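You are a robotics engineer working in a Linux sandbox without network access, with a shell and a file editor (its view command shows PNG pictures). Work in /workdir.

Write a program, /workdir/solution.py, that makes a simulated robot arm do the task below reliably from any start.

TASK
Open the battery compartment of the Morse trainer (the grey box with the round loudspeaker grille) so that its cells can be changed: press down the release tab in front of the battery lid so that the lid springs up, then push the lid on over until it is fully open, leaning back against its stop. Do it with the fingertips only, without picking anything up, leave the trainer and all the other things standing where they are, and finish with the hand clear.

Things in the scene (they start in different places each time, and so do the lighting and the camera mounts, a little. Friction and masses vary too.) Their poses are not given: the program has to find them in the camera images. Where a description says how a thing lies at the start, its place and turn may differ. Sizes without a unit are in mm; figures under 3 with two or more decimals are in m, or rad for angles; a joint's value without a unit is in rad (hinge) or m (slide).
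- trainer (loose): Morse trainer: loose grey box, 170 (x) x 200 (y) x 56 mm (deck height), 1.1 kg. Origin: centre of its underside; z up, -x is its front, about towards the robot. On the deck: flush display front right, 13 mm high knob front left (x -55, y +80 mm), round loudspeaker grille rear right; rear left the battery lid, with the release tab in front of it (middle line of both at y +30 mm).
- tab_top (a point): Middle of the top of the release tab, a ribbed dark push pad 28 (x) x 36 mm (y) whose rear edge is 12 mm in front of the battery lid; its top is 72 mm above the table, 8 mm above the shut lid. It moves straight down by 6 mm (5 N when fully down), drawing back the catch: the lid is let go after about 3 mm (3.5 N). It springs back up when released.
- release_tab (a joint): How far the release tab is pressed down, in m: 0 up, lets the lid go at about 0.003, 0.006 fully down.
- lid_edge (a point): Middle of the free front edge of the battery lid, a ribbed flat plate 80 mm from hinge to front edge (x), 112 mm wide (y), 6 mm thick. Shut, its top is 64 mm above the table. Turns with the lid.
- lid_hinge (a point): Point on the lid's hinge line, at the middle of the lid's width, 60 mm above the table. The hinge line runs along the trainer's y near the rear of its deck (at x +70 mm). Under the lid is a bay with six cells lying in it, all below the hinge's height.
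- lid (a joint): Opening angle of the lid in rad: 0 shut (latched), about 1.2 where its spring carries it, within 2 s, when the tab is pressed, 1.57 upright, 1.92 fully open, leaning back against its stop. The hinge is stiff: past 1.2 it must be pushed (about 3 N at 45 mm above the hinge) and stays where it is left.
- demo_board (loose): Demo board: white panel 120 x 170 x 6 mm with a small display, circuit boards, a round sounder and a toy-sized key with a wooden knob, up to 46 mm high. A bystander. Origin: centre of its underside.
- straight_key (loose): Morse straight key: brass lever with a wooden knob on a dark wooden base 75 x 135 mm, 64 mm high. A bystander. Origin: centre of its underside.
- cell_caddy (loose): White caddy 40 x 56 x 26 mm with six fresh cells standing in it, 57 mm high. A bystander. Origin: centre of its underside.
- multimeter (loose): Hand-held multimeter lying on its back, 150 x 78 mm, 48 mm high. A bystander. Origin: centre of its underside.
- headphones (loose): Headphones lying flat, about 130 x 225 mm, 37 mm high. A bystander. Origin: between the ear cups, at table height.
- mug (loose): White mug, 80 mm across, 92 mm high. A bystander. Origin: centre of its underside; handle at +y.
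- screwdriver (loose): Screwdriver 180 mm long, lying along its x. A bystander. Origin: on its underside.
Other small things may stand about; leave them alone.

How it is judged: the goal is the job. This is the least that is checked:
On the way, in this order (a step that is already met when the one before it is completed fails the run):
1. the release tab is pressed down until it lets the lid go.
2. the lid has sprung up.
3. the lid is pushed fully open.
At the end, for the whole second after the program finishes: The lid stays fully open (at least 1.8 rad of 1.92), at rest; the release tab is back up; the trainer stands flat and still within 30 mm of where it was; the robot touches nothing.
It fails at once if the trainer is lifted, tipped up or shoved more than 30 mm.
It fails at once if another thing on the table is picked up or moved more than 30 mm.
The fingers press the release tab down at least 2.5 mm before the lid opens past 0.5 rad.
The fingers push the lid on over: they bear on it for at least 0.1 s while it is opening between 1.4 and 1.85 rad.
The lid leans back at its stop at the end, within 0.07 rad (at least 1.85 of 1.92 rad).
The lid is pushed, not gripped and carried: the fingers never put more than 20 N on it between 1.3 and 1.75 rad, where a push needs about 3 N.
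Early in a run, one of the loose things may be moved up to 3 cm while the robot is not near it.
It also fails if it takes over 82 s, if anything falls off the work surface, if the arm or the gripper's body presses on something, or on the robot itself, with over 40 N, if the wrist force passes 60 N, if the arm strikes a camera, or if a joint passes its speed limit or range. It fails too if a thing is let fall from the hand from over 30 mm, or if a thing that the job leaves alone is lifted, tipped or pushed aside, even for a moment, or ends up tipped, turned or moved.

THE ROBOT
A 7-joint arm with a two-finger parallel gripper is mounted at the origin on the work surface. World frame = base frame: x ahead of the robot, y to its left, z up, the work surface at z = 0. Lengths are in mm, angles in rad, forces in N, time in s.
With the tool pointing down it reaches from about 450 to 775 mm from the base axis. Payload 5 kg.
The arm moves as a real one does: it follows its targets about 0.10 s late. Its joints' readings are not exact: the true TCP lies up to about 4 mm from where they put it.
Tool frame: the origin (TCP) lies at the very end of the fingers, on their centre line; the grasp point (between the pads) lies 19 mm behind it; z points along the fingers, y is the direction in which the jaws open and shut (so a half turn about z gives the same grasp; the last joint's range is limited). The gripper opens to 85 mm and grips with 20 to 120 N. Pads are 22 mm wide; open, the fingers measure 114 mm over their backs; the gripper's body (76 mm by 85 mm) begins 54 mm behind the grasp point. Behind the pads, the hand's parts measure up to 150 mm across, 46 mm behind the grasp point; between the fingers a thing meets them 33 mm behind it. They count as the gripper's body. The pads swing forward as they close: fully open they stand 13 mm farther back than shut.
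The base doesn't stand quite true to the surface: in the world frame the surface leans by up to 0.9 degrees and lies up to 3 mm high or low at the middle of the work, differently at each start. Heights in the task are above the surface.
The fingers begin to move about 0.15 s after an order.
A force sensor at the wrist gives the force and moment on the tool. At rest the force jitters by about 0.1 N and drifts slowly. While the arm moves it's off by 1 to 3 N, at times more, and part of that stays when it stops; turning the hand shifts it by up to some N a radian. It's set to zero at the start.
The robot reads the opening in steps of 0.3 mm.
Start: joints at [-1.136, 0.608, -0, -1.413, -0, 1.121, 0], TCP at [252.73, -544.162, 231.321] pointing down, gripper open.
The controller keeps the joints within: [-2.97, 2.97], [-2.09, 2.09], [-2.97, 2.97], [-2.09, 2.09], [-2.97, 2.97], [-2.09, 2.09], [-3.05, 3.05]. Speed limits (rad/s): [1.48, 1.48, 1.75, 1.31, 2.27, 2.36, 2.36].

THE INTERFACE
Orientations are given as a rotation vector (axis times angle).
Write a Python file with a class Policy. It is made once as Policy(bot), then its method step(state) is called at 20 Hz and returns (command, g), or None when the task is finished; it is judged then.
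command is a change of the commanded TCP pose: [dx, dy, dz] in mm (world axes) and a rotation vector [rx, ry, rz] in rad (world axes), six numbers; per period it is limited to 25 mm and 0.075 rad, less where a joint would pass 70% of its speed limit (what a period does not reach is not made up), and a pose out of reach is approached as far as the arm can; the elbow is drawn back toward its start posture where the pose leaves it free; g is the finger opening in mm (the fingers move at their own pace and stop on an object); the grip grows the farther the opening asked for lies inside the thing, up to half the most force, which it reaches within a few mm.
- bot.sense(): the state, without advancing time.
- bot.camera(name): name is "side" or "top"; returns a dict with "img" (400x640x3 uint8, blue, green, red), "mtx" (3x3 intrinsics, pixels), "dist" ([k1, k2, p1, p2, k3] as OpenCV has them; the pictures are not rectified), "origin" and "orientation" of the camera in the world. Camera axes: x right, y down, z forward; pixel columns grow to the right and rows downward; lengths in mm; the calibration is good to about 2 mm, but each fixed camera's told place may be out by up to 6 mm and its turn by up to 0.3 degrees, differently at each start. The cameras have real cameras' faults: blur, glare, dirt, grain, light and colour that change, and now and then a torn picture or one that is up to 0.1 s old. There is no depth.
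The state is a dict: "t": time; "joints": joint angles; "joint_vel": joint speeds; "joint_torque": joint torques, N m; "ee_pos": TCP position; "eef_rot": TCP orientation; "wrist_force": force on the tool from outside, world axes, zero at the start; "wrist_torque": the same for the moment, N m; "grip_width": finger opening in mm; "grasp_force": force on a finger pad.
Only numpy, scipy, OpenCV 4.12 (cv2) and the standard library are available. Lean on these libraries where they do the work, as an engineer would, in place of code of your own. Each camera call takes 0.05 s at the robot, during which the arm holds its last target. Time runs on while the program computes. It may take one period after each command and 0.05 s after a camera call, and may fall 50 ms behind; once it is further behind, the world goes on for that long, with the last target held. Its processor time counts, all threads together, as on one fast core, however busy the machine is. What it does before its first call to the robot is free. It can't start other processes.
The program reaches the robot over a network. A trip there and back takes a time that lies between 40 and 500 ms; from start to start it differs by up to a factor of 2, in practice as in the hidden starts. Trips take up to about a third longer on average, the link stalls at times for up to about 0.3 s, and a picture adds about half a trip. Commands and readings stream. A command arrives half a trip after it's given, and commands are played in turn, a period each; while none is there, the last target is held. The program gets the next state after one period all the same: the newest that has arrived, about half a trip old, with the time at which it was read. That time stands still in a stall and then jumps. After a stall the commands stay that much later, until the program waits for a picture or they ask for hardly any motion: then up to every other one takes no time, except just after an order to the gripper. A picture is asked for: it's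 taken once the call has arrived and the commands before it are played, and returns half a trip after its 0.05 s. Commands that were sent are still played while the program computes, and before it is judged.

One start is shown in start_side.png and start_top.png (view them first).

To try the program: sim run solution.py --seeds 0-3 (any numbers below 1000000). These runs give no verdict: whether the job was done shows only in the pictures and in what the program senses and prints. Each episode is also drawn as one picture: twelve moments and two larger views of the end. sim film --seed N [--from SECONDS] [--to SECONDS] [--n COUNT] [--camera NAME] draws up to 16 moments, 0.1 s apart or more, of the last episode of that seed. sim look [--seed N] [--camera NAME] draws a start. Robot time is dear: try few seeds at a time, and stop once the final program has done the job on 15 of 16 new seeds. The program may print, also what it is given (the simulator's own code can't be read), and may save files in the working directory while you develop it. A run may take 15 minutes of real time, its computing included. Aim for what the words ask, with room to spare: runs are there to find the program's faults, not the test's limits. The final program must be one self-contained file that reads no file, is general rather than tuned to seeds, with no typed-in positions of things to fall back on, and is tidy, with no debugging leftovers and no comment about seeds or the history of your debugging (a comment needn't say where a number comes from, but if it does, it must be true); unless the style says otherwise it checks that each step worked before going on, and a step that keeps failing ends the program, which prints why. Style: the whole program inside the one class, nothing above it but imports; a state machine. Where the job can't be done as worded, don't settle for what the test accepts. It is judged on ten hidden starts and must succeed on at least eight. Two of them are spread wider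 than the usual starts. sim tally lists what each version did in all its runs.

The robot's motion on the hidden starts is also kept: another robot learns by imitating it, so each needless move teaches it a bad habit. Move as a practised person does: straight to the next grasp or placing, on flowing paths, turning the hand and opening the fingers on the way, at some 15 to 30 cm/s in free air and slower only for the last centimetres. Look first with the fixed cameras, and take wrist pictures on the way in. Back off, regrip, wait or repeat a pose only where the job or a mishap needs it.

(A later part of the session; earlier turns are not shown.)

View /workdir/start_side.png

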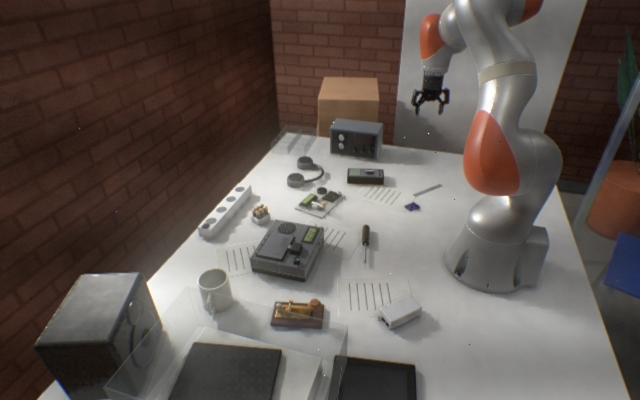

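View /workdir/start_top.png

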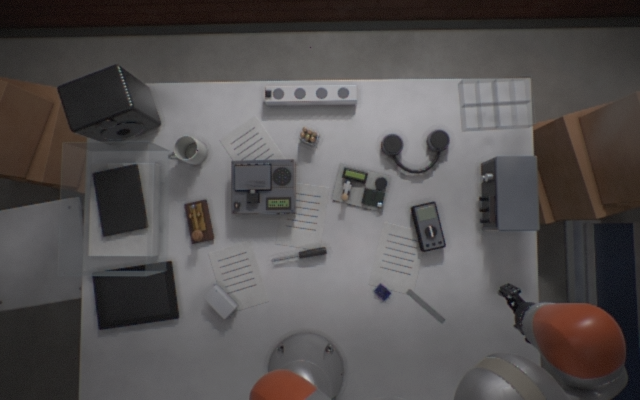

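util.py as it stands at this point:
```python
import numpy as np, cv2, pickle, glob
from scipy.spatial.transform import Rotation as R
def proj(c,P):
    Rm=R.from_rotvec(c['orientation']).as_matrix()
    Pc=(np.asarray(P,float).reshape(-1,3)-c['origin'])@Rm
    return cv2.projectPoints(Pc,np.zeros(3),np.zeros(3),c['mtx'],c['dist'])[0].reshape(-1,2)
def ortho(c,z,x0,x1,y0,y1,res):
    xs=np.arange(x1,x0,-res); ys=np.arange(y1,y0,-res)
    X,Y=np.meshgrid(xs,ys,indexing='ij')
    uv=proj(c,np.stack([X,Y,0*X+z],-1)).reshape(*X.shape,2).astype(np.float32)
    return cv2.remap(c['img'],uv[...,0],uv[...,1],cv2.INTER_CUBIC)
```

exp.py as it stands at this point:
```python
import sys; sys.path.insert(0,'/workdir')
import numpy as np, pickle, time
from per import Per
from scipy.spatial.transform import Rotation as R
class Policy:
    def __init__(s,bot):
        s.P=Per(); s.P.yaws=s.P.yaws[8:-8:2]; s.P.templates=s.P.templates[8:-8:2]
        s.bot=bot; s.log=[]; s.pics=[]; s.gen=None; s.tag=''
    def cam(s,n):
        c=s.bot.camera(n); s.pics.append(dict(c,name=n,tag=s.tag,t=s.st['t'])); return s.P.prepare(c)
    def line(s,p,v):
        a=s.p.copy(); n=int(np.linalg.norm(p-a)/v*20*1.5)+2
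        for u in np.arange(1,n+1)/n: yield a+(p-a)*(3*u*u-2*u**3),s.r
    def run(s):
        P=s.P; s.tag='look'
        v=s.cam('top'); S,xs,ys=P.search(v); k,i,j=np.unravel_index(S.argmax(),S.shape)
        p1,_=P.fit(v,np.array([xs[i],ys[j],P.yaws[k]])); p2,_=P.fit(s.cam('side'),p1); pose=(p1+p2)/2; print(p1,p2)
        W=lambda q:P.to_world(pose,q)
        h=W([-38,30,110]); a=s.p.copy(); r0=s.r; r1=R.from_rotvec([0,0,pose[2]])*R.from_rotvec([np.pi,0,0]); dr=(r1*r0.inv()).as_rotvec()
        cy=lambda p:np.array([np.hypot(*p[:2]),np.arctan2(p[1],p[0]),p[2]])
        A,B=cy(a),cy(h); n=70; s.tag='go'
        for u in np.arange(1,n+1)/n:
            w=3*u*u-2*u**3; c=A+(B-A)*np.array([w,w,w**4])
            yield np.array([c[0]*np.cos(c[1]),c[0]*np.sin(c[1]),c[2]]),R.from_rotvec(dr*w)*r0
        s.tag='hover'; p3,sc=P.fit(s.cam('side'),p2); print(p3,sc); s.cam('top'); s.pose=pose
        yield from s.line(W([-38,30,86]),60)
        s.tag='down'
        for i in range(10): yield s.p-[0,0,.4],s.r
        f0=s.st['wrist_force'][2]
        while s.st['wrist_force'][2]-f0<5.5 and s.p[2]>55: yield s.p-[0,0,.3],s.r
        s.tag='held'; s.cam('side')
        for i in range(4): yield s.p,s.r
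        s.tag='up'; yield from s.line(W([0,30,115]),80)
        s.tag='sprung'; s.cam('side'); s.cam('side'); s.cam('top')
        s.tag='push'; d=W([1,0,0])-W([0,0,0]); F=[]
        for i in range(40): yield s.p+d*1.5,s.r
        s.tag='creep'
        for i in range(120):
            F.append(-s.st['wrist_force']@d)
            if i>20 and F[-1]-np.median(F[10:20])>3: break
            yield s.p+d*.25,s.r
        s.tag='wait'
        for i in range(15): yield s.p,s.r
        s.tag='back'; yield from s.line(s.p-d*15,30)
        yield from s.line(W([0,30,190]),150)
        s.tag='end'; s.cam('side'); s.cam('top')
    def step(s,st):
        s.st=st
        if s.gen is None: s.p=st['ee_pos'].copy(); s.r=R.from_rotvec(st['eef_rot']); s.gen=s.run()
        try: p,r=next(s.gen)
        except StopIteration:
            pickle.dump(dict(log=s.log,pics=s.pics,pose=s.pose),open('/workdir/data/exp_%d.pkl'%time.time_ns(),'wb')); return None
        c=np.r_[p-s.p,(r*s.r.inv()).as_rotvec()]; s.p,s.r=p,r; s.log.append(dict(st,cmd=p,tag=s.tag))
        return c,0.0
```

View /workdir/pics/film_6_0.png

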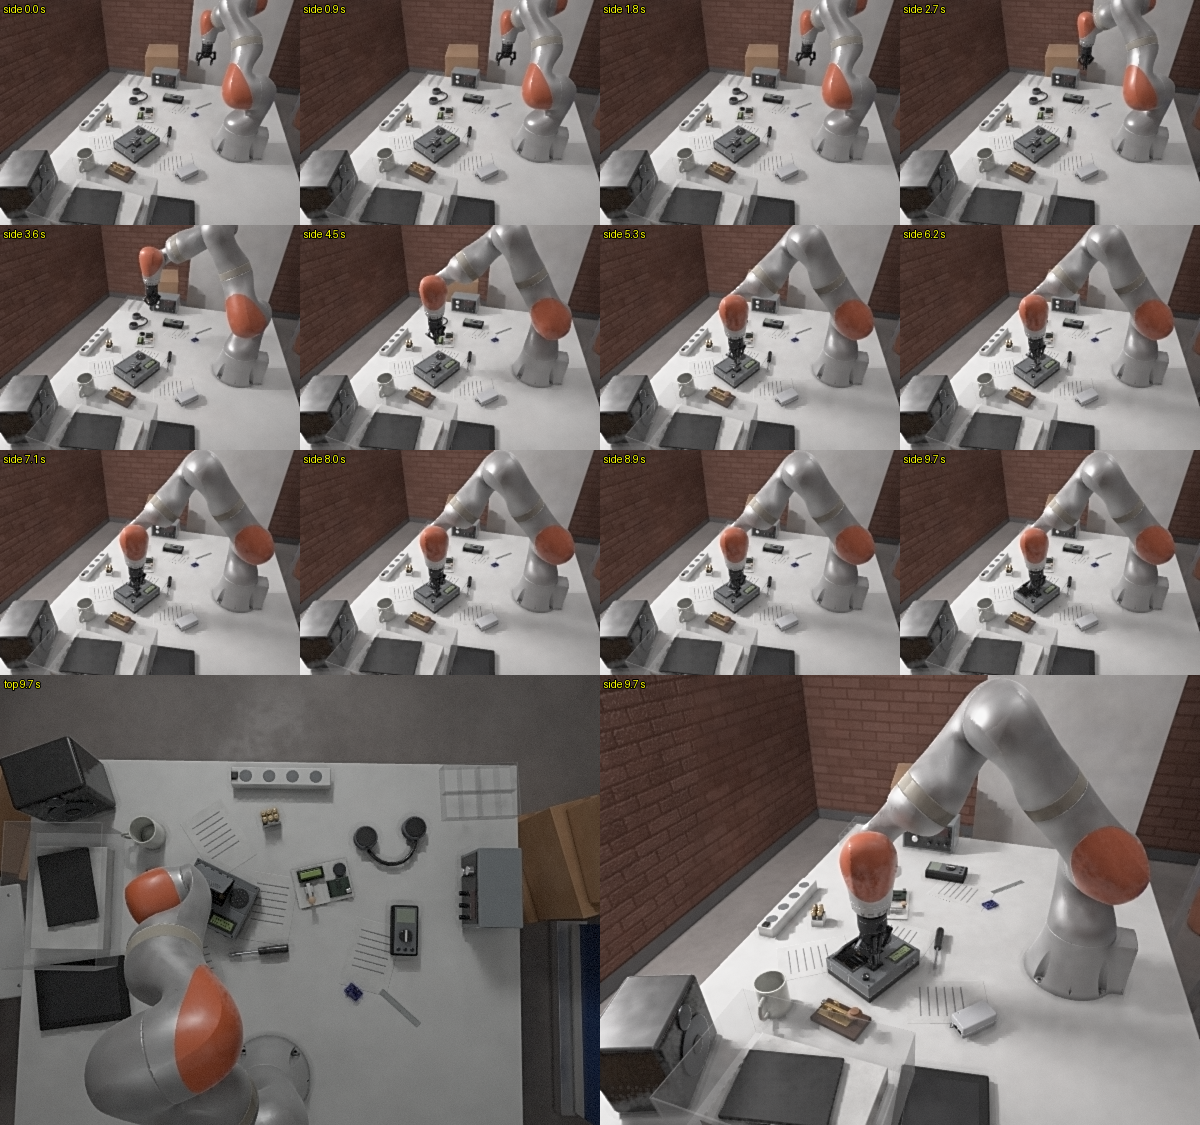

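```bash
cd /workdir; python3 - <<'E'
s=open('exp.py').read()
s=s.replace("""        while s.st['wrist_force'][2]-f0<5.5 and s.p[2]>55: yield s.p-[0,0,.3],s.r
""","""        while s.st['wrist_force'][2]-f0<1.5 and s.p[2]>55: yield s.p-[0,0,.3],s.r
        zc=s.st['ee_pos'][2]; print('contact',zc,s.p[2],f0); s.tag='press'
        while s.p[2]>zc-4.2: yield s.p-[0,0,.3],s.r
        for i in range(4): yield s.p,s.r
""")
s=s.replace("        return c,0.0","        if len(s.log)%10==0: pickle.dump(s.log,open('/workdir/data/log_%d.pkl'%s.id,'wb'))\n        return c,0.0").replace("s.tag=''","s.tag=''; s.id=time.time_ns()")
open('exp.py','w').write(s)
E
sim run exp.py --seeds 0-1
cat > pl.py <<'E'
from util import *
import sys
np.set_printoptions(precision=2,suppress=True,linewidth=200)
d=pickle.load(open(sys.argv[1],'rb')); pose=d['pose']; Rz=R.from_rotvec([0,0,pose[2]]).as_matrix(); o=np.r_[pose[:2],0]
for i,l in enumerate(d['log']):
    if l['tag'] in('go',) and i%5: continue
    print(l['tag'],'%.2f'%l['t'],(l['cmd']-o)@Rz,(l['ee_pos']-o)@Rz,l['wrist_force']@Rz,l['wrist_torque']@Rz*10)
E
python3 pl.py $(ls data/exp_*|head -1)
```

```text
seed 0: ran (26.53 s, 0.05 s of it while the program computed)
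  peaks (forces smoothed over 0.04 s; joint_speed as a share of its limit): {'wrist_N': 5.27, 'joint_speed': 0.39}
  printed:
    [ 5.23845847e+02  1.63153870e+02 -4.41672937e-01] [ 5.21719843e+02  1.65692572e+02 -4.21695894e-01]
    [ 5.21997560e+02  1.65680514e+02 -4.19228844e-01] 0.7366611520828757
    contact 77.4938262490365 74.50000000000001 0.08376382632194806
seed 1: ran (27.77 s, 0.17 s of it while the program computed)
  peaks (forces smoothed over 0.04 s; joint_speed as a share of its limit): {'wrist_N': 5.39, 'joint_speed': 0.24}
  printed:
    [ 6.14337116e+02 -1.34975241e+02  1.99981948e-01] [ 6.13357026e+02 -1.32145186e+02  2.23241719e-01]
    [ 6.13647795e+02 -1.32840163e+02  2.25922154e-01] 0.4073544210183521
    contact 71.69002061156348 68.20000000000007 -0.06951624439089699
seed 0 drawn, picture: /workdir/pics/film_8_0.png
seed 1 drawn, picture: /workdir/pics/film_8_1.png
2 run
go 0.00 [  51.55 -756.13  231.33] [  51.22 -756.58  231.33] [0. 0. 0.] [-0.01 -0.01 -0.02]
go 1.32 [  62.39 -741.11  231.33] [  51.2  -756.56  231.32] [ 0.01 -0.03 -0.09] [ 0.03 -0.02 -0.02]
go 1.56 [  85.03 -706.12  231.33] [  51.4  -756.3   231.33] [-0.57 -0.53 -0.13] [-0.25  0.27 -0.04]
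go 1.79 [ 113.44 -652.66  231.29] [  58.88 -746.02  231.3 ] [-1.09 -0.65 -0.33] [-0.42  0.27  0.03]
go 2.04 [ 140.85 -582.75  231.07] [  79.22 -715.56  231.3 ] [ 0.16 -0.26 -0.28] [-0.35  0.19  0.04]
go 2.33 [ 160.87 -499.74  230.19] [ 110.7  -658.47  231.29] [2.44 6.19 0.03] [ 2.9  -1.42  0.01]
go 2.57 [ 168.56 -408.55  227.74] [ 132.39 -607.28  231.17] [ 0.11 -0.88  0.38] [-0.29 -0.07 -0.05]
go 2.83 [ 161.34 -315.21  222.36] [ 156.66 -522.5   230.49] [0.07 0.42 0.03] [-0.18 -0.14 -0.01]
go 3.04 [ 139.47 -225.99  212.54] [ 167.02 -448.32  229.05] [ 0.09 -0.49  0.92] [-0.09 -0.16  0.03]
go 3.32 [ 105.91 -146.38  197.26] [ 165.46 -345.86  224.48] [ 1.8  -1.13 -0.1 ] [ 0.05 -0.21  0.04]
go 3.58 [ 65.71 -80.26 176.75] [ 147.42 -251.74  215.89] [ 0.71 -0.23 -0.03] [ 0.12 -0.03  0.03]
go 3.77 [ 25.12 -29.58 153.13] [ 124.98 -187.21  205.94] [ 0.35 -0.06  0.53] [ 0.06 -0.04  0.02]
go 4.03 [ -9.4    5.35 130.55] [  84.92 -109.17  186.71] [-0.9   0.21  0.72] [0.22 0.07 0.08]
go 4.31 [-31.93  25.05 114.51] [ 39.72 -46.3  161.84] [-0.51  0.5  -0.24] [0.18 0.29 0.06]
hover 4.58 [-38.    30.   109.65] [  0.06  -3.58 136.92] [-0.75  0.46 -0.6 ] [0.11 0.38 0.07]
hover 5.93 [-38.    30.   108.67] [-38.03  29.99 109.99] [-0.44 -0.16 -0.01] [-0.16  0.16  0.04]
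hover 6.02 [-38.    30.   107.17] [-38.02  30.01 110.  ] [-0.47 -0.25  0.03] [-0.08  0.16  0.03]
hover 6.08 [-38.    30.   105.24] [-37.99  30.   110.01] [-0.41 -0.42  0.15] [-0.08  0.12  0.02]
hover 6.12 [-38.  30. 103.] [-38.03  30.01 109.99] [-0.39 -0.32  0.09] [-0.1   0.13  0.  ]
hover 6.17 [-38.    30.   100.55] [-38.02  30.03 110.  ] [-0.56 -0.35  0.13] [-0.18  0.2  -0.01]
hover 6.22 [-38.  30.  98.] [-38.03  30.02 110.  ] [-0.46 -0.37  0.06] [-0.11  0.16  0.05]
hover 6.27 [-38.    30.    95.45] [-37.99  30.   109.98] [-0.33 -0.44  0.07] [-0.2   0.09  0.03]
hover 6.32 [-38.  30.  93.] [-38.04  30.   109.98] [-0.31 -0.35 -0.03] [-0.19  0.15  0.04]
hover 6.38 [-38.    30.    90.76] [-37.95  29.98 109.92] [-0.27 -0.24  0.04] [-0.15  0.12  0.05]
hover 6.42 [-38.    30.    88.83] [-37.98  30.01 109.57] [-0.58 -0.44  0.21] [-0.13  0.18 -0.01]
hover 6.47 [-38.    30.    87.33] [-37.97  30.05 108.95] [-0.61 -0.44  0.58] [-0.15  0.11  0.03]
hover 6.52 [-38.    30.    86.35] [-37.98  30.04 107.71] [-0.66 -0.66  0.22] [-0.11  0.18  0.  ]
hover 6.53 [-38.  30.  86.] [-37.98  30.05 107.47] [-0.55 -0.63  0.31] [-0.12  0.18  0.1 ]
down 6.58 [-38.   30.   85.6] [-37.98  30.05 105.72] [-0.68 -0.47  0.29] [-0.06  0.15  0.01]
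down 6.66 [-38.   30.   85.2] [-37.97  30.04 102.07] [-0.04  0.09  0.26] [-0.03  0.17  0.04]
down 6.72 [-38.   30.   84.8] [-38.01  30.03  98.78] [-0.13 -0.14  0.33] [-0.1   0.23  0.09]
down 6.78 [-38.   30.   84.4] [-38.01  30.02  96.27] [-0.5  -0.45 -0.06] [-0.07  0.2   0.06]
down 6.83 [-38.  30.  84.] [-38.03  30.01  93.81] [-0.09 -0.16  0.02] [-0.07  0.21  0.07]
down 6.88 [-38.   30.   83.6] [-38.01  29.98  91.54] [-0.3  -0.26  0.27] [-0.07  0.21 -0.03]
down 6.91 [-38.   30.   83.2] [-38.07  29.98  90.18] [-0.86 -0.15  0.12] [-0.06  0.15  0.01]
down 6.96 [-38.   30.   82.8] [-38.05  29.96  88.45] [-0.61 -0.38 -0.14] [-0.17  0.25  0.04]
down 7.00 [-38.   30.   82.4] [-38.06  29.98  87.36] [-0.59 -0.07 -0.39] [-0.09  0.16  0.04]
down 7.05 [-38.  30.  82.] [-38.05  29.97  86.5 ] [-0.35 -0.42 -0.03] [-0.13  0.23  0.05]
down 7.10 [-38.   30.   81.7] [-38.04  29.97  85.94] [-0.53 -0.02  0.08] [-0.08  0.26  0.03]
down 7.15 [-38.   30.   81.4] [-38.05  29.98  85.52] [-0.55 -0.1   0.01] [-0.11  0.18  0.04]
down 7.17 [-38.   30.   81.1] [-38.04  29.99  85.37] [-0.69 -0.09  0.1 ] [-0.11  0.16  0.05]
down 7.22 [-38.   30.   80.8] [-38.01  30.01  85.09] [-0.5  -0.09  0.08] [-0.02  0.24  0.02]
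down 7.31 [-38.   30.   80.5] [-38.04  30.02  84.44] [-0.31 -0.13  0.07] [-0.09  0.22  0.  ]
down 7.38 [-38.   30.   80.2] [-38.02  30.01  83.92] [-0.2  -0.06  0.06] [-0.08  0.14  0.01]
down 7.42 [-38.   30.   79.9] [-38.01  30.01  83.53] [-0.6 -0.2  0. ] [-0.1   0.13  0.05]
down 7.47 [-38.   30.   79.6] [-38.02  30.01  83.2 ] [-0.43 -0.27  0.04] [-0.13  0.17  0.03]
down 7.52 [-38.   30.   79.3] [-38.02  30.    82.77] [-0.31 -0.2   0.06] [-0.08  0.14  0.01]
down 7.57 [-38.  30.  79.] [-38.02  30.01  82.39] [-0.36 -0.09 -0.01] [-0.07  0.17  0.05]
down 7.62 [-38.   30.   78.7] [-38.04  30.01  82.02] [-0.43 -0.13  0.11] [-0.08  0.16  0.05]
down 7.67 [-38.   30.   78.4] [-38.01  30.    81.72] [-0.47 -0.1  -0.18] [-0.1   0.19  0.02]
down 7.72 [-38.   30.   78.1] [-38.    30.    81.44] [-0.32  0.02  0.09] [-0.04  0.16 -0.04]
down 7.77 [-38.   30.   77.8] [-38.04  30.02  81.12] [-0.4  -0.09  0.05] [-0.07  0.14  0.06]
down 7.82 [-38.   30.   77.5] [-38.05  30.    80.8 ] [-0.44  0.09  0.07] [-0.03  0.1   0.09]
down 7.87 [-38.   30.   77.2] [-38.03  30.01  80.53] [-0.35 -0.11  0.13] [-0.08  0.13 -0.01]
down 7.92 [-38.   30.   76.9] [-38.02  30.03  80.19] [-0.49  0.03  0.25] [-0.09  0.15  0.02]
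down 7.97 [-38.   30.   76.6] [-38.01  30.    79.89] [-0.52 -0.29  0.02] [-0.07  0.11  0.07]
down 8.03 [-38.   30.   76.3] [-38.    30.02  79.61] [-0.36 -0.25  0.06] [-0.05  0.16  0.01]
down 8.07 [-38.  30.  76.] [-38.04  30.    79.28] [-0.39  0.1   0.08] [-0.05  0.15  0.09]
down 8.11 [-38.   30.   75.7] [-38.01  29.99  79.1 ] [-0.31 -0.13  0.15] [-0.1   0.13 -0.  ]
down 8.16 [-38.   30.   75.4] [-38.02  30.01  78.79] [-0.48 -0.22  0.12] [-0.06  0.16  0.02]
down 8.20 [-38.   30.   75.1] [-38.03  30.    78.53] [-0.44 -0.17  0.08] [-0.09  0.2   0.08]
down 8.25 [-38.   30.   74.8] [-38.04  30.01  78.22] [-0.32 -0.34  0.22] [-0.1   0.19  0.02]
down 8.32 [-38.   30.   74.5] [-38.01  30.01  77.83] [-0.47 -0.19  0.25] [-0.06  0.21  0.09]
press 8.38 [-38.   30.   74.2] [-38.05  30.03  77.49] [-0.75 -0.59  2.44] [-0.73  1.09  0.09]
press 8.43 [-38.   30.   73.9] [-38.01  30.02  77.23] [-0.86 -0.66  2.69] [-0.79  1.25  0.07]
press 8.46 [-38.   30.   73.6] [-38.04  30.02  77.03] [-0.97 -0.56  2.78] [-0.81  1.24  0.07]
press 8.51 [-38.   30.   73.3] [-38.04  30.03  76.76] [-1.04 -0.4   2.75] [-0.77  1.37  0.1 ]
press 8.53 [-38.  30.  73.] [-38.02  30.04  76.67] [-1.04 -0.46  2.84] [-0.8   1.46  0.05]
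press 8.58 [-38.  30.  73.] [-38.03  30.04  76.39] [-1.07 -0.47  2.95] [-0.83  1.61  0.04]
press 8.67 [-38.  30.  73.] [-38.    30.02  75.89] [-1.02 -0.82  3.09] [-0.9   1.77  0.04]
press 8.72 [-38.  30.  73.] [-38.03  30.02  75.59] [-1.05 -0.68  3.58] [-0.89  1.75  0.06]
press 8.75 [-38.  30.  73.] [-38.02  30.04  75.41] [-1.07 -0.57  3.41] [-0.85  1.82  0.04]
held 8.80 [-38.  30.  73.] [-38.05  30.02  75.1 ] [-1.07 -0.59  3.59] [-0.9   1.9   0.06]
held 9.53 [-38.  30.  73.] [-38.04  30.06  73.08] [-1.33 -0.63  4.09] [-0.67  2.44  0.04]
held 9.60 [-38.  30.  73.] [-38.07  30.06  73.07] [-1.53 -0.5   4.28] [-0.46  2.75  0.01]
held 9.64 [-38.  30.  73.] [-38.06  30.06  73.08] [-1.6  -0.37  4.23] [-0.06  3.13  0.06]
up 9.69 [-37.79  30.    73.23] [-38.06  30.09  73.1 ] [-1.81 -0.12  4.22] [-0.03  3.29  0.05]
up 9.75 [-37.19  30.    73.9 ] [-38.05  30.08  73.09] [-1.89 -0.46  4.25] [-0.01  3.27  0.07]
up 9.80 [-36.23  30.    74.96] [-38.04  30.1   73.1 ] [-1.86 -0.2   4.14] [-0.07  3.3   0.05]
up 9.84 [-34.95  30.    76.37] [-38.05  30.1   73.11] [-1.75 -0.42  4.29] [-0.02  3.31  0.07]
up 9.89 [-33.39  30.    78.09] [-38.04  30.09  73.1 ] [-1.89 -0.47  4.29] [0.03 3.29 0.06]
up 9.93 [-31.59  30.    80.08] [-38.04  30.05  73.07] [-1.79 -0.48  4.13] [-0.33  2.9   0.05]
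up 9.98 [-29.58  30.    82.3 ] [-38.04  30.08  73.09] [-1.45 -0.61  4.16] [-0.77  2.49  0.02]
up 10.04 [-27.41  30.    84.71] [-38.06  30.07  73.08] [-1.54 -0.74  4.31] [-0.78  2.43  0.07]
up 10.09 [-25.1   30.    87.26] [-38.06  30.06  73.08] [-1.5  -0.74  4.36] [-0.74  2.42  0.07]
up 10.14 [-22.7   30.    89.91] [-38.03  30.06  73.08] [-1.56 -0.71  4.28] [-0.83  2.37  0.03]
up 10.19 [-20.24  30.    92.63] [-38.03  30.02  73.12] [-2.25 -0.51  4.28] [-0.88  4.2   0.12]
up 10.23 [-17.76  30.    95.37] [-37.94  30.01  73.26] [-4.48 -0.39  3.96] [-0.14  8.42  0.17]
up 10.28 [-15.3   30.    98.09] [-37.6   29.99  73.74] [-4.54 -0.43  3.45] [-0.16  8.73  0.16]
up 10.28 [-12.9   30.   100.74] [-37.6   29.99  73.74] [-4.54 -0.43  3.45] [-0.16  8.73  0.16]
up 10.32 [-10.59  30.   103.29] [-37.02  29.98  74.43] [-4.17 -0.35  3.28] [-0.24  8.09  0.19]
up 10.39 [ -8.42  30.   105.7 ] [-35.51  30.02  76.06] [-3.29 -0.09  2.04] [-0.08  5.88  0.11]
up 10.44 [ -6.41  30.   107.92] [-34.    30.03  77.66] [-2.83  0.04  1.09] [-0.2  3.1  0.1]
up 10.55 [ -4.61  30.   109.91] [-29.85  29.99  82.03] [-0.4  -0.19  0.09] [-0.1   0.31  0.06]
up 10.57 [ -3.05  30.   111.63] [-28.8   30.    83.21] [-0.66 -0.46  0.12] [-0.12  0.25  0.01]
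up 10.62 [ -1.77  30.   113.04] [-26.57  30.02  85.65] [-0.17 -0.38 -0.01] [-0.12  0.22  0.04]
up 10.68 [ -0.81  30.   114.1 ] [-23.86  30.02  88.66] [-0.21 -0.17  0.52] [-0.06  0.22  0.05]
up 10.73 [ -0.21  30.   114.77] [-21.44  30.01  91.31] [-0.18 -0.46 -0.12] [-0.14  0.26  0.06]
up 10.78 [  0.  30. 115.] [-18.97  30.03  94.03] [-0.83 -0.93 -0.02] [-0.14  0.25  0.06]
push 10.83 [  1.5  30.  115. ] [-16.53  30.02  96.75] [-0.56 -0.59 -0.21] [-0.1   0.2   0.03]
push 12.84 [  3.  30. 115.] [ -0.04  29.98 114.98] [-0.53 -0.18 -0.02] [-0.08  0.23  0.03]
push 12.90 [  4.5  30.  115. ] [ -0.    30.   114.99] [-0.6  -0.04 -0.  ] [-0.07  0.2   0.05]
push 12.94 [  6.  30. 115.] [ -0.01  30.   114.99] [-0.57 -0.17 -0.12] [-0.13  0.18  0.08]
push 12.96 [  7.5  30.  115. ] [ -0.03  30.03 115.  ] [-0.48 -0.15 -0.08] [-0.11  0.15  0.04]
push 13.01 [  9.  30. 115.] [ -0.03  30.02 114.98] [-0.43 -0.2  -0.04] [-0.11  0.23  0.07]
push 13.09 [ 10.5  30.  115. ] [  0.    29.97 114.98] [-0.65 -0.14 -0.12] [-0.08  0.22  0.02]
push 13.13 [ 12.  30. 115.] [ -0.03  30.02 114.98] [-0.65 -0.14 -0.  ] [-0.1   0.2   0.07]
push 13.18 [ 13.5  30.  115. ] [ -0.02  30.01 114.99] [-0.61 -0.12 -0.16] [-0.04  0.23  0.  ]
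push 13.24 [ 15.  30. 115.] [ -0.03  30.   114.98] [-1.03 -0.25 -0.15] [-0.18  0.45  0.02]
push 13.29 [ 16.5  30.  115. ] [  0.5   30.02 115.  ] [-1.15 -0.14 -0.29] [-0.13  0.5   0.06]
push 13.32 [ 18.  30. 115.] [  1.2   30.04 114.98] [-0.69 -0.35 -0.11] [-0.09  0.47  0.09]
push 13.38 [ 19.5  30.  115. ] [  2.54  30.02 114.99] [-0.68  0.01 -0.18] [-0.02  0.25  0.03]
push 13.44 [ 21.  30. 115.] [  4.5   30.02 114.99] [-0.98 -0.    0.15] [-0.06  0.28  0.08]
push 13.49 [ 22.5  30.  115. ] [  6.    30.02 115.  ] [-0.98 -0.23 -0.08] [-0.03  0.18  0.07]
push 13.53 [ 24.  30. 115.] [  7.23  30.02 114.99] [-0.82  0.2  -0.28] [-0.07  0.27  0.07]
push 13.58 [ 25.5  30.  115. ] [  8.75  30.02 115.  ] [-0.55 -0.17  0.02] [-0.13  0.12 -0.01]
push 13.65 [ 27.  30. 115.] [ 10.75  30.02 114.99] [-0.73 -0.29 -0.15] [-0.18  0.22  0.02]
push 13.69 [ 28.5  30.  115. ] [ 11.99  30.01 114.98] [-0.55  0.05  0.09] [-0.07  0.18  0.02]
push 13.74 [ 30.  30. 115.] [ 13.51  30.   115.01] [-0.66 -0.2   0.1 ] [-0.12  0.15  0.06]
push 13.78 [ 31.5  30.  115. ] [ 14.48  30.02 115.  ] [-0.54 -0.34  0.31] [-0.05  0.25  0.07]
push 13.82 [ 33.  30. 115.] [ 16.    30.03 115.01] [-0.79 -0.41  0.02] [-0.1   0.21  0.01]
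push 13.87 [ 34.5  30.  115. ] [ 17.24  30.   114.97] [-0.8  -0.32  0.18] [-0.03  0.24  0.12]
push 13.91 [ 36.  30. 115.] [ 18.51  29.99 115.  ] [-0.67 -0.38  0.16] [-0.11  0.23  0.05]
push 13.99 [ 37.5  30.  115. ] [ 21.    30.   114.99] [-0.83 -0.3   0.53] [-0.08  0.27  0.1 ]
push 14.04 [ 39.  30. 115.] [ 22.48  30.01 114.98] [-0.75  0.06  0.05] [-0.04  0.17  0.05]
push 14.10 [ 40.5  30.  115. ] [ 24.24  29.98 114.97] [-0.83 -0.09  0.53] [-0.07  0.24  0.07]
push 14.14 [ 42.  30. 115.] [ 25.48  29.99 114.98] [-0.6   0.02 -0.18] [-0.11  0.25  0.1 ]
push 14.18 [ 43.5  30.  115. ] [ 26.5   29.99 114.98] [-0.78 -0.04  0.12] [-0.08  0.19  0.03]
push 14.22 [ 45.  30. 115.] [ 28.    30.   114.99] [-0.56  0.04 -0.05] [-0.07  0.26  0.  ]
push 14.30 [ 46.5  30.  115. ] [ 30.25  30.01 115.  ] [-0.58 -0.    0.09] [-0.07  0.22  0.06]
push 14.35 [ 48.  30. 115.] [ 31.75  30.   114.99] [-0.49 -0.16  0.02] [-0.09  0.42  0.03]
push 14.40 [ 49.5  30.  115. ] [ 33.22  30.   114.98] [-0.74 -0.47  0.46] [-0.08  1.12  0.09]
push 14.42 [ 51.  30. 115.] [ 33.69  30.02 114.98] [-0.97 -0.1   0.58] [-0.1   1.14  0.08]
push 14.43 [ 52.5  30.  115. ] [ 34.22  30.03 115.  ] [-1.1  -0.27  0.16] [-0.07  1.15  0.07]
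push 14.48 [ 54.  30. 115.] [ 35.75  30.   115.01] [-1.25 -0.15  0.73] [-0.12  1.2   0.02]
push 14.60 [ 55.5  30.  115. ] [ 39.21  30.03 115.01] [-1.25 -0.02  0.67] [-0.08  1.31  0.03]
push 14.62 [ 57.  30. 115.] [ 39.97  30.01 115.  ] [-1.12 -0.45  0.5 ] [-0.14  1.27  0.07]
push 14.68 [ 58.5  30.  115. ] [ 41.46  30.03 115.  ] [-1.17 -0.12  0.48] [-0.03  1.35  0.08]
push 14.73 [ 60.  30. 115.] [ 43.21  30.   115.  ] [-1.2  -0.32  0.8 ] [-0.08  1.39  0.07]
creep 14.79 [ 60.25  30.   115.  ] [ 44.95  30.03 115.01] [-1.2  -0.23  0.84] [-0.03  1.34  0.01]
creep 14.84 [ 60.5  30.  115. ] [ 46.44  30.04 115.01] [-1.44 -0.25  0.5 ] [-0.03  1.35  0.07]
creep 14.90 [ 60.75  30.   115.  ] [ 48.22  30.04 115.02] [-1.44 -0.5   0.6 ] [-0.08  1.49  0.06]
creep 14.95 [ 61.  30. 115.] [ 49.72  30.02 115.02] [-1.45 -0.37  0.67] [-0.08  1.62  0.06]
creep 14.98 [ 61.25  30.   115.  ] [ 50.72  30.01 115.01] [-1.38 -0.11  0.56] [0.07 1.52 0.08]
creep 15.03 [ 61.5  30.  115. ] [ 52.07  30.02 114.99] [-1.35 -0.38  0.8 ] [-0.09  1.62  0.12]
creep 15.06 [ 61.75  30.   115.  ] [ 52.77  30.01 114.96] [-1.63 -0.06  1.02] [-0.07  1.69  0.02]
creep 15.11 [ 62.  30. 115.] [ 54.2   30.02 115.  ] [-1.6   0.01  0.99] [-0.05  1.72  0.09]
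creep 15.15 [ 62.25  30.   115.  ] [ 55.46  30.03 115.  ] [-2.01 -0.1   0.98] [0.14 2.19 0.04]
creep 15.19 [ 62.5  30.  115. ] [ 56.66  30.04 115.  ] [-1.95  0.16  1.63] [0.08 3.36 0.12]
creep 15.24 [ 62.75  30.   115.  ] [ 58.14  30.04 115.  ] [-1.76  0.26  1.19] [0.06 3.25 0.07]
< truncated lines 166-171 >
...] [0.44 2.43 0.08]
creep 15.63 [ 64.5  30.  115. ] [ 61.47  30.05 114.98] [-1.44  0.11 -0.3 ] [0.55 2.54 0.06]
creep 15.68 [ 64.75  30.   115.  ] [ 61.7   30.04 114.95] [-1.32  0.25 -0.45] [0.53 2.61 0.04]
creep 15.75 [ 65.  30. 115.] [ 62.    30.03 114.94] [-1.38  0.17 -0.74] [0.65 2.67 0.08]
creep 15.80 [ 65.25  30.   115.  ] [ 62.28  30.   114.94] [-1.68  0.27 -0.81] [0.73 2.8  0.12]
creep 15.85 [ 65.5  30.  115. ] [ 62.51  30.02 114.93] [-1.75  0.26 -0.74] [0.66 2.79 0.15]
creep 15.88 [ 65.75  30.   115.  ] [ 62.69  29.99 114.94] [-1.59  0.25 -0.99] [0.68 2.85 0.07]
creep 15.90 [ 66.  30. 115.] [ 62.76  30.01 114.93] [-1.66  0.23 -1.03] [0.79 2.84 0.09]
creep 15.95 [ 66.25  30.   115.  ] [ 63.01  30.01 114.93] [-1.8   0.36 -0.9 ] [0.6  2.93 0.12]
creep 16.03 [ 66.5  30.  115. ] [ 63.42  29.99 114.92] [-1.68  0.13 -0.84] [0.54 2.97 0.13]
creep 16.10 [ 66.75  30.   115.  ] [ 63.77  30.   114.94] [-1.62  0.26 -0.81] [0.54 3.   0.05]
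creep 16.15 [ 67.  30. 115.] [ 64.    30.02 114.92] [-1.79  0.07 -1.08] [0.35 3.03 0.11]
creep 16.17 [ 67.25  30.   115.  ] [ 64.1   30.   114.93] [-1.82 -0.01 -0.91] [0.44 3.1  0.1 ]
creep 16.22 [ 67.5  30.  115. ] [ 64.32  30.   114.91] [-1.85 -0.04 -0.86] [0.38 3.15 0.06]
creep 16.29 [ 67.75  30.   115.  ] [ 64.7   29.98 114.91] [-1.85 -0.1  -0.9 ] [0.34 3.18 0.09]
creep 16.34 [ 68.  30. 115.] [ 64.95  30.   114.91] [-1.79 -0.13 -1.  ] [0.26 3.25 0.11]
creep 16.39 [ 68.25  30.   115.  ] [ 65.22  29.99 114.93] [-2.03 -0.24 -0.85] [0.25 3.27 0.06]
creep 16.40 [ 68.5  30.  115. ] [ 65.27  29.98 114.92] [-2.11 -0.32 -0.91] [0.16 3.23 0.07]
creep 16.50 [ 68.75  30.   115.  ] [ 65.74  29.99 114.92] [-1.92 -0.01 -1.05] [ 0.13  3.3  -0.01]
creep 16.52 [ 69.  30. 115.] [ 65.89  29.96 114.92] [-2.06  0.07 -0.83] [0.1  3.32 0.09]
creep 16.57 [ 69.25  30.   115.  ] [ 66.07  29.97 114.91] [-1.95  0.07 -0.94] [0.13 3.35 0.05]
creep 16.65 [ 69.5  30.  115. ] [ 66.48  29.98 114.92] [-2.02 -0.1  -0.9 ] [0.13 3.34 0.07]
creep 16.70 [ 69.75  30.   115.  ] [ 66.74  29.99 114.9 ] [-2.11 -0.07 -1.06] [0.09 3.44 0.1 ]
creep 16.73 [ 70.  30. 115.] [ 66.86  29.96 114.91] [-2.11  0.09 -1.1 ] [0.05 3.44 0.08]
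creep 16.77 [ 70.25  30.   115.  ] [ 67.11  29.98 114.91] [-2.14 -0.1  -0.92] [0.1  3.44 0.03]
creep 16.84 [ 70.5  30.  115. ] [ 67.45  29.98 114.93] [-1.87  0.01 -1.09] [0.04 3.57 0.08]
creep 16.90 [ 70.75  30.   115.  ] [ 67.73  29.99 114.92] [-1.85  0.04 -0.95] [0.06 3.48 0.01]
creep 16.95 [ 71.  30. 115.] [ 68.    29.98 114.93] [-1.91 -0.28 -0.98] [-0.03  3.57  0.  ]
creep 16.99 [ 71.25  30.   115.  ] [ 68.17  30.01 114.91] [-1.98 -0.3  -0.95] [-0.07  3.61  0.05]
creep 17.04 [ 71.5  30.  115. ] [ 68.44  30.01 114.92] [-2.1  -0.43 -0.75] [0.01 3.58 0.1 ]
creep 17.07 [ 71.75  30.   115.  ] [ 68.6   29.97 114.88] [-2.08 -0.11 -0.96] [-0.01  3.62  0.09]
creep 17.11 [ 72.  30. 115.] [ 68.75  30.   114.91] [-2.14 -0.09 -0.62] [0.01 3.69 0.07]
creep 17.16 [ 72.25  30.   115.  ] [ 69.03  29.97 114.93] [-2.24 -0.14 -0.79] [-0.01  3.69  0.05]
creep 17.22 [ 72.5  30.  115. ] [ 69.3   29.99 114.91] [-2.08 -0.22 -1.03] [-0.05  3.71  0.09]
creep 17.28 [ 72.75  30.   115.  ] [ 69.64  29.98 114.91] [-2.21 -0.09 -0.88] [-0.03  3.76  0.06]
creep 17.33 [ 73.  30. 115.] [ 69.89  29.95 114.92] [-2.18 -0.2  -1.06] [-0.12  3.79  0.04]
creep 17.40 [ 73.25  30.   115.  ] [ 70.21  29.96 114.89] [-2.33 -0.36 -0.95] [-0.06  3.83  0.04]
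creep 17.45 [ 73.5  30.  115. ] [ 70.44  30.   114.89] [-2.27 -0.32 -1.  ] [-0.06  3.85  0.07]
creep 17.50 [ 73.75  30.   115.  ] [ 70.73  29.99 114.93] [-2.27 -0.37 -1.06] [-0.13  3.88  0.07]
creep 17.53 [ 74.  30. 115.] [ 70.86  30.   114.9 ] [-2.18 -0.23 -1.4 ] [-0.13  3.95  0.08]
creep 17.58 [ 74.25  30.   115.  ] [ 71.16  29.95 114.91] [-2.31 -0.28 -1.1 ] [-0.13  3.94  0.09]
creep 17.62 [ 74.5  30.  115. ] [ 71.32  29.97 114.91] [-2.28 -0.23 -1.25] [-0.19  4.02  0.03]
creep 17.65 [ 74.75  30.   115.  ] [ 71.48  29.98 114.93] [-2.31 -0.28 -1.28] [-0.14  4.08  0.04]
creep 17.70 [ 75.  30. 115.] [ 71.71  29.97 114.89] [-2.42 -0.33 -1.11] [-0.08  4.1   0.05]
creep 17.79 [ 75.25  30.   115.  ] [ 72.17  29.96 114.89] [-2.4  -0.28 -1.1 ] [-0.04  4.13  0.07]
creep 17.84 [ 75.5  30.  115. ] [ 72.43  29.96 114.91] [-2.45 -0.08 -0.95] [-0.02  4.16  0.12]
creep 17.89 [ 75.75  30.   115.  ] [ 72.68  29.97 114.91] [-2.52  0.06 -0.99] [-0.05  4.19  0.07]
creep 17.94 [ 76.  30. 115.] [ 72.91  29.97 114.88] [-2.43 -0.15 -0.95] [-0.02  4.18  0.11]
creep 17.99 [ 76.25  30.   115.  ] [ 73.18  29.97 114.9 ] [-2.48 -0.07 -0.93] [0.01 4.27 0.04]
creep 18.04 [ 76.5  30.  115. ] [ 73.39  30.   114.9 ] [-2.38 -0.17 -0.93] [-0.1   4.25  0.03]
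creep 18.09 [ 76.75  30.   115.  ] [ 73.65  29.99 114.89] [-2.52 -0.27 -0.81] [-0.01  4.25  0.06]
creep 18.14 [ 77.  30. 115.] [ 73.93  29.98 114.91] [-2.48 -0.29 -0.75] [-0.07  4.28  0.06]
creep 18.19 [ 77.25  30.   115.  ] [ 74.16  29.98 114.91] [-2.45 -0.39 -0.93] [-0.05  4.32  0.07]
creep 18.24 [ 77.5  30.  115. ] [ 74.42  29.95 114.9 ] [-2.46 -0.41 -1.13] [-0.07  4.37  0.06]
creep 18.30 [ 77.75  30.   115.  ] [ 74.66  29.97 114.89] [-2.15 -0.17 -0.84] [-0.1   4.38  0.06]
creep 18.35 [ 78.  30. 115.] [ 74.94  29.97 114.9 ] [-2.36 -0.24 -0.94] [-0.15  4.39  0.01]
creep 18.40 [ 78.25  30.   115.  ] [ 75.14  29.95 114.89] [-3.81 -0.17 -1.09] [-0.15  7.4   0.03]
creep 18.45 [ 78.5  30.  115. ] [ 75.33  29.96 114.88] [-3.92 -0.71 -0.77] [-0.86  7.3   0.02]
creep 18.50 [ 78.75  30.   115.  ] [ 75.56  29.95 114.88] [-3.8  -0.91 -0.71] [-1.12  7.37 -0.06]
creep 18.55 [ 79.  30. 115.] [ 75.81  29.94 114.85] [-3.85 -0.74 -0.56] [-1.28  7.38  0.04]
creep 18.57 [ 79.25  30.   115.  ] [ 75.96  29.92 114.86] [-3.9  -0.82 -0.49] [-1.37  7.35 -0.07]
creep 18.62 [ 79.5  30.  115. ] [ 76.22  29.93 114.88] [-3.99 -0.74 -0.97] [-1.36  7.4  -0.04]
creep 18.70 [ 79.75  30.   115.  ] [ 76.54  29.94 114.84] [-3.7  -0.82 -0.77] [-1.42  7.41 -0.03]
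creep 18.73 [ 80.  30. 115.] [ 76.74  29.92 114.86] [-3.91 -0.69 -0.57] [-1.46  7.47 -0.02]
creep 18.75 [ 80.25  30.   115.  ] [ 76.82  29.92 114.84] [-3.86 -0.88 -0.69] [-1.36  7.45 -0.04]
creep 18.80 [ 80.5  30.  115. ] [ 77.03  29.94 114.86] [-3.97 -0.71 -0.89] [-1.43  7.44 -0.07]
creep 18.86 [ 80.75  30.   115.  ] [ 77.37  29.91 114.85] [-3.96 -0.59 -0.72] [-1.43  7.39 -0.01]
creep 18.91 [ 81.  30. 115.] [ 77.63  29.9  114.86] [-3.68 -0.83 -0.71] [-1.44  7.31 -0.05]
creep 19.00 [ 81.25  30.   115.  ] [ 78.07  29.91 114.85] [-3.79 -1.15 -0.72] [-1.46  7.39 -0.  ]
creep 19.04 [ 81.5  30.  115. ] [ 78.26  29.91 114.84] [-3.87 -0.99 -0.8 ] [-1.45  7.39 -0.04]
creep 19.09 [ 81.75  30.   115.  ] [ 78.52  29.89 114.84] [-3.79 -1.04 -0.89] [-1.42  7.38 -0.02]
creep 19.14 [ 82.  30. 115.] [ 78.79  29.89 114.84] [-3.89 -0.98 -0.76] [-1.42  7.41 -0.02]
creep 19.19 [ 82.25  30.   115.  ] [ 79.03  29.91 114.86] [-3.98 -0.77 -0.75] [-1.34  7.4  -0.06]
creep 19.22 [ 82.5  30.  115. ] [ 79.16  29.93 114.86] [-3.95 -0.66 -0.66] [-1.38  7.35 -0.03]
creep 19.27 [ 82.75  30.   115.  ] [ 79.41  29.92 114.87] [-3.98 -0.8  -0.85] [-1.34  7.4  -0.02]
creep 19.34 [ 83.  30. 115.] [ 79.81  29.91 114.88] [-3.92 -0.78 -1.02] [-1.33  7.4  -0.05]
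creep 19.39 [ 83.25  30.   115.  ] [ 80.01  29.9  114.84] [-3.94 -0.71 -0.83] [-1.34  7.44 -0.08]
creep 19.44 [ 83.5  30.  115. ] [ 80.28  29.94 114.87] [-3.98 -0.7  -0.87] [-1.39  7.4  -0.07]
creep 19.48 [ 83.75  30.   115.  ] [ 80.46  29.94 114.85] [-3.98 -0.77 -1.03] [-1.34  7.39 -0.03]
creep 19.53 [ 84.  30. 115.] [ 80.73  29.88 114.86] [-3.92 -0.81 -0.85] [-1.31  7.36 -0.03]
creep 19.58 [ 84.25  30.   115.  ] [ 80.95  29.94 114.86] [-3.72 -0.61 -0.86] [-1.34  7.42 -0.06]
creep 19.63 [ 84.5  30.  115. ] [ 81.22  29.93 114.86] [-3.89 -0.47 -0.72] [-1.29  7.34 -0.  ]
creep 19.70 [ 84.75  30.   115.  ] [ 81.55  29.9  114.84] [-3.78 -0.68 -0.98] [-1.31  7.38 -0.07]
creep 19.74 [ 85.  30. 115.] [ 81.77  29.9  114.85] [-3.98 -0.85 -0.68] [-1.29  7.4  -0.04]
creep 19.78 [ 85.25  30.   115.  ] [ 81.97  29.91 114.84] [-3.73 -0.53 -0.7 ] [-1.31  7.4  -0.03]
creep 19.83 [ 85.5  30.  115. ] [ 82.23  29.93 114.88] [-3.92 -0.75 -0.81] [-1.25  7.43 -0.06]
creep 19.87 [ 85.75  30.   115.  ] [ 82.4   29.91 114.85] [-3.82 -1.04 -0.77] [-1.3   7.39 -0.04]
creep 19.92 [ 86.  30. 115.] [ 82.65  29.92 114.86] [-3.79 -0.79 -0.78] [-1.27  7.39 -0.07]
creep 19.97 [ 86.25  30.   115.  ] [ 82.91  29.9  114.85] [-3.69 -0.85 -0.61] [-1.22  7.37 -0.07]
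creep 20.02 [ 86.5  30.  115. ] [ 83.17  29.89 114.85] [-3.91 -0.65 -0.89] [-1.28  7.36 -0.02]
creep 20.08 [ 86.75  30.   115.  ] [ 83.48  29.94 114.86] [-3.96 -0.71 -0.89] [-1.19  7.35 -0.  ]
creep 20.14 [ 87.  30. 115.] [ 83.79  29.94 114.87] [-3.82 -0.92 -0.71] [-1.22  7.43 -0.04]
creep 20.19 [ 87.25  30.   115.  ] [ 84.03  29.93 114.86] [-3.78 -0.67 -0.67] [-1.29  7.41 -0.06]
creep 20.23 [ 87.5  30.  115. ] [ 84.2   29.89 114.85] [-4.02 -0.71 -0.86] [-1.27  7.42 -0.1 ]
creep 20.27 [ 87.75  30.   115.  ] [ 84.44  29.94 114.86] [-3.76 -0.84 -0.86] [-1.25  7.42 -0.08]
creep 20.35 [ 88.  30. 115.] [ 84.81  29.92 114.85] [-3.88 -0.72 -0.82] [-1.3   7.41 -0.13]
creep 20.39 [ 88.25  30.   115.  ] [ 85.02  29.93 114.86] [-3.79 -0.76 -0.66] [-1.26  7.3  -0.11]
creep 20.44 [ 88.5  30.  115. ] [ 85.27  29.9  114.84] [-3.78 -0.54 -0.8 ] [-1.24  7.35 -0.1 ]
creep 20.48 [ 88.75  30.   115.  ] [ 85.48  29.94 114.88] [-3.82 -0.77 -0.87] [-1.27  7.3  -0.09]
creep 20.53 [ 89.  30. 115.] [ 85.72  29.9  114.82] [-3.67 -0.63 -0.87] [-1.27  7.33 -0.11]
creep 20.58 [ 89.25  30.   115.  ] [ 85.97  29.94 114.86] [-3.73 -0.61 -0.84] [-1.23  7.36 -0.09]
creep 20.63 [ 89.5  30.  115. ] [ 86.24  29.91 114.85] [-3.64 -0.79 -1.  ] [-1.23  7.37 -0.02]
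creep 20.70 [ 89.75  30.   115.  ] [ 86.57  29.93 114.87] [-3.71 -0.6  -1.06] [-1.2   7.42 -0.11]
creep 20.75 [ 90.  30. 115.] [ 86.81  29.91 114.83] [-3.81 -0.7  -0.9 ] [-1.17  7.35 -0.08]
wait 20.77 [ 90.  30. 115.] [ 86.92  29.93 114.83] [-3.89 -0.82 -0.89] [-1.17  7.4  -0.07]
wait 20.82 [ 90.  30. 115.] [ 87.18  29.94 114.84] [-3.86 -0.86 -0.81] [-1.18  7.38 -0.04]
wait 20.86 [ 90.  30. 115.] [ 87.33  29.97 114.87] [-3.68 -0.78 -0.76] [-1.18  7.37 -0.11]
wait 20.91 [ 90.  30. 115.] [ 87.6   29.92 114.86] [-3.84 -0.7  -0.99] [-1.21  7.41 -0.11]
wait 20.96 [ 90.  30. 115.] [ 87.83  29.92 114.84] [-3.74 -0.68 -0.88] [-1.15  7.42 -0.08]
wait 21.01 [ 90.  30. 115.] [ 88.11  29.93 114.86] [-4.02 -0.68 -0.97] [-1.24  7.39 -0.12]
wait 21.05 [ 90.  30. 115.] [ 88.34  29.93 114.87] [-3.91 -0.72 -0.89] [-1.16  7.41 -0.04]
wait 21.10 [ 90.  30. 115.] [ 88.57  29.9  114.85] [-3.86 -0.61 -0.76] [-1.17  7.39 -0.05]
wait 21.19 [ 90.  30. 115.] [ 89.03  29.92 114.85] [-3.7  -0.67 -0.78] [-1.21  7.4  -0.07]
wait 21.24 [ 90.  30. 115.] [ 89.26  29.92 114.84] [-3.77 -0.67 -0.8 ] [-1.11  7.39 -0.09]
wait 21.29 [ 90.  30. 115.] [ 89.52  29.91 114.86] [-3.65 -0.43 -0.91] [-1.05  7.19 -0.04]
wait 21.32 [ 90.  30. 115.] [ 89.57  29.93 114.85] [-3.87 -0.48 -1.07] [-1.08  7.23 -0.06]
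wait 21.37 [ 90.  30. 115.] [ 89.62  29.92 114.84] [-3.89 -0.55 -0.85] [-1.09  7.38 -0.07]
wait 21.44 [ 90.  30. 115.] [ 89.64  29.93 114.85] [-3.97 -0.59 -0.66] [-1.14  7.38 -0.04]
wait 21.48 [ 90.  30. 115.] [ 89.63  29.95 114.86] [-3.91 -0.57 -0.75] [-1.08  7.4  -0.03]
back 21.52 [ 89.85  30.   115.  ] [ 89.62  29.95 114.85] [-3.93 -0.43 -0.82] [-1.07  7.41 -0.11]
back 21.57 [ 89.43  30.   115.  ] [ 89.64  29.93 114.85] [-3.86 -0.48 -0.77] [-0.97  7.44 -0.1 ]
back 21.65 [ 88.76  30.   115.  ] [ 89.63  29.92 114.84] [-3.92 -0.32 -0.81] [-0.88  7.38 -0.08]
back 21.68 [ 87.9  30.  115. ] [ 89.66  29.95 114.85] [-3.86 -0.38 -1.  ] [-0.86  7.37 -0.  ]
back 21.73 [ 86.87  30.   115.  ] [ 89.64  29.96 114.86] [-3.88 -0.39 -0.96] [-0.74  7.33 -0.08]
back 21.78 [ 85.71  30.   115.  ] [ 89.62  29.96 114.85] [-3.74 -0.37 -0.82] [-0.7   7.33 -0.09]
back 21.83 [ 84.46  30.   115.  ] [ 89.64  29.94 114.84] [-3.89 -0.29 -0.85] [-0.65  7.32 -0.09]
back 21.89 [ 83.16  30.   115.  ] [ 89.64  29.94 114.85] [-3.95 -0.31 -1.07] [-0.51  7.25 -0.04]
back 21.94 [ 81.84  30.   115.  ] [ 89.63  29.93 114.83] [-3.88 -0.23 -0.86] [-0.49  7.32 -0.01]
back 22.00 [ 80.54  30.   115.  ] [ 89.62  29.94 114.85] [-3.57 -0.18 -0.73] [-0.34  6.5  -0.  ]
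back 22.04 [ 79.29  30.   115.  ] [ 89.58  29.94 114.87] [-2.33 -0.11 -0.73] [-0.04  4.17 -0.03]
back 22.09 [ 78.13  30.   115.  ] [ 89.4   29.97 114.93] [-0.62 -0.13  0.11] [-0.09  0.64  0.07]
back 22.14 [ 77.1  30.  115. ] [ 88.96  29.98 114.97] [-0.16  0.05  0.18] [-0.06  0.02  0.04]
back 22.15 [ 76.24  30.   115.  ] [ 88.84  29.98 114.99] [-0.47 -0.06 -0.1 ] [0.   0.06 0.04]
back 22.15 [ 75.57  30.   115.  ] [ 88.84  29.98 114.99] [-0.47 -0.06 -0.1 ] [0.   0.06 0.04]
back 22.15 [ 75.15  30.   115.  ] [ 88.84  29.98 114.99] [-0.47 -0.06 -0.1 ] [0.   0.06 0.04]
back 22.15 [ 75.  30. 115.] [ 88.84  29.98 114.99] [-0.47 -0.06 -0.1 ] [0.   0.06 0.04]
back 22.40 [ 74.59  30.   115.41] [ 83.93  29.98 114.96] [-0.53  0.02  0.08] [-0.05  0.12  0.02]
back 22.45 [ 73.4  30.  116.6] [ 82.79  30.04 115.02] [-0.95  0.11  0.2 ] [ 0.03  0.4  -0.02]
back 22.50 [ 71.5  30.  118.5] [ 82.12  30.03 115.02] [-0.78 -0.11  0.07] [-0.06  0.3  -0.02]
back 22.55 [ 68.98  30.   121.02] [ 81.88  30.03 115.  ] [-0.51 -0.21 -0.13] [-0.05  0.19 -0.03]
back 22.59 [ 65.91  30.   124.09] [ 81.78  29.99 115.02] [ 0.13 -0.13  0.34] [-0.12 -0.12  0.05]
back 22.59 [ 62.35  30.   127.65] [ 81.78  29.99 115.02] [ 0.13 -0.13  0.34] [-0.12 -0.12  0.05]
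back 22.64 [ 58.39  30.   131.61] [ 81.07  29.98 115.  ] [-0.22 -0.39  0.03] [-0.12  0.01 -0.03]
back 22.75 [ 54.09  30.   135.91] [ 78.66  30.   114.97] [-0.46 -0.03  0.1 ] [-0.03  0.22  0.02]
back 22.77 [ 49.54  30.   140.46] [ 78.14  29.99 114.98] [-0.41 -0.28 -0.03] [ 0.    0.24 -0.03]
back 22.82 [ 44.8  30.  145.2] [ 77.28  30.01 114.98] [-0.41  0.32 -0.11] [0.02 0.23 0.02]
back 22.89 [ 39.94  30.   150.06] [ 76.07  30.02 115.01] [-0.52  0.31  0.18] [-0.01  0.25  0.02]
back 22.94 [ 35.06  30.   154.94] [ 75.46  30.01 114.99] [-0.75  0.05  0.22] [ 0.01  0.24 -0.  ]
back 22.98 [ 30.2  30.  159.8] [ 75.22  30.01 114.99] [-0.53 -0.05 -0.11] [-0.01  0.2   0.04]
back 23.02 [ 25.46  30.   164.54] [ 74.88  30.   115.15] [-0.23 -0.11 -0.3 ] [-0.06 -0.11  0.  ]
back 23.08 [ 20.91  30.   169.09] [ 74.01  29.95 115.85] [-0.1  -0.31 -0.44] [-0.11 -0.21  0.06]
back 23.13 [ 16.61  30.   173.39] [ 72.63  29.9  117.17] [ 0.22  0.   -0.5 ] [-0.11 -0.13 -0.  ]
back 23.17 [ 12.65  30.   177.35] [ 71.43  29.93 118.44] [-0.33 -0.   -0.52] [ 0.02 -0.11  0.01]
back 23.22 [  9.09  30.   180.91] [ 69.02  29.91 120.83] [-0.07 -0.06 -0.26] [ 0.03 -0.1   0.04]
back 23.29 [  6.02  30.   183.98] [ 64.41  29.96 125.5 ] [-0.06  0.03 -0.12] [-0.01 -0.01 -0.  ]
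back 23.32 [  3.5  30.  186.5] [ 62.    29.97 127.9 ] [-0.18  0.01 -0.39] [-0.05 -0.01  0.05]
back 23.38 [  1.6  30.  188.4] [ 58.12  29.96 131.83] [-0.08  0.09 -0.27] [-0.01 -0.01  0.09]
back 23.45 [  0.41  30.   189.59] [ 51.6   30.   138.34] [-0.63 -0.31  0.01] [-0.03  0.13  0.01]
back 23.50 [  0.  30. 190.] [ 46.99  30.02 143.  ] [-0.8   0.52 -0.59] [-0.08  0.09  0.02]
```

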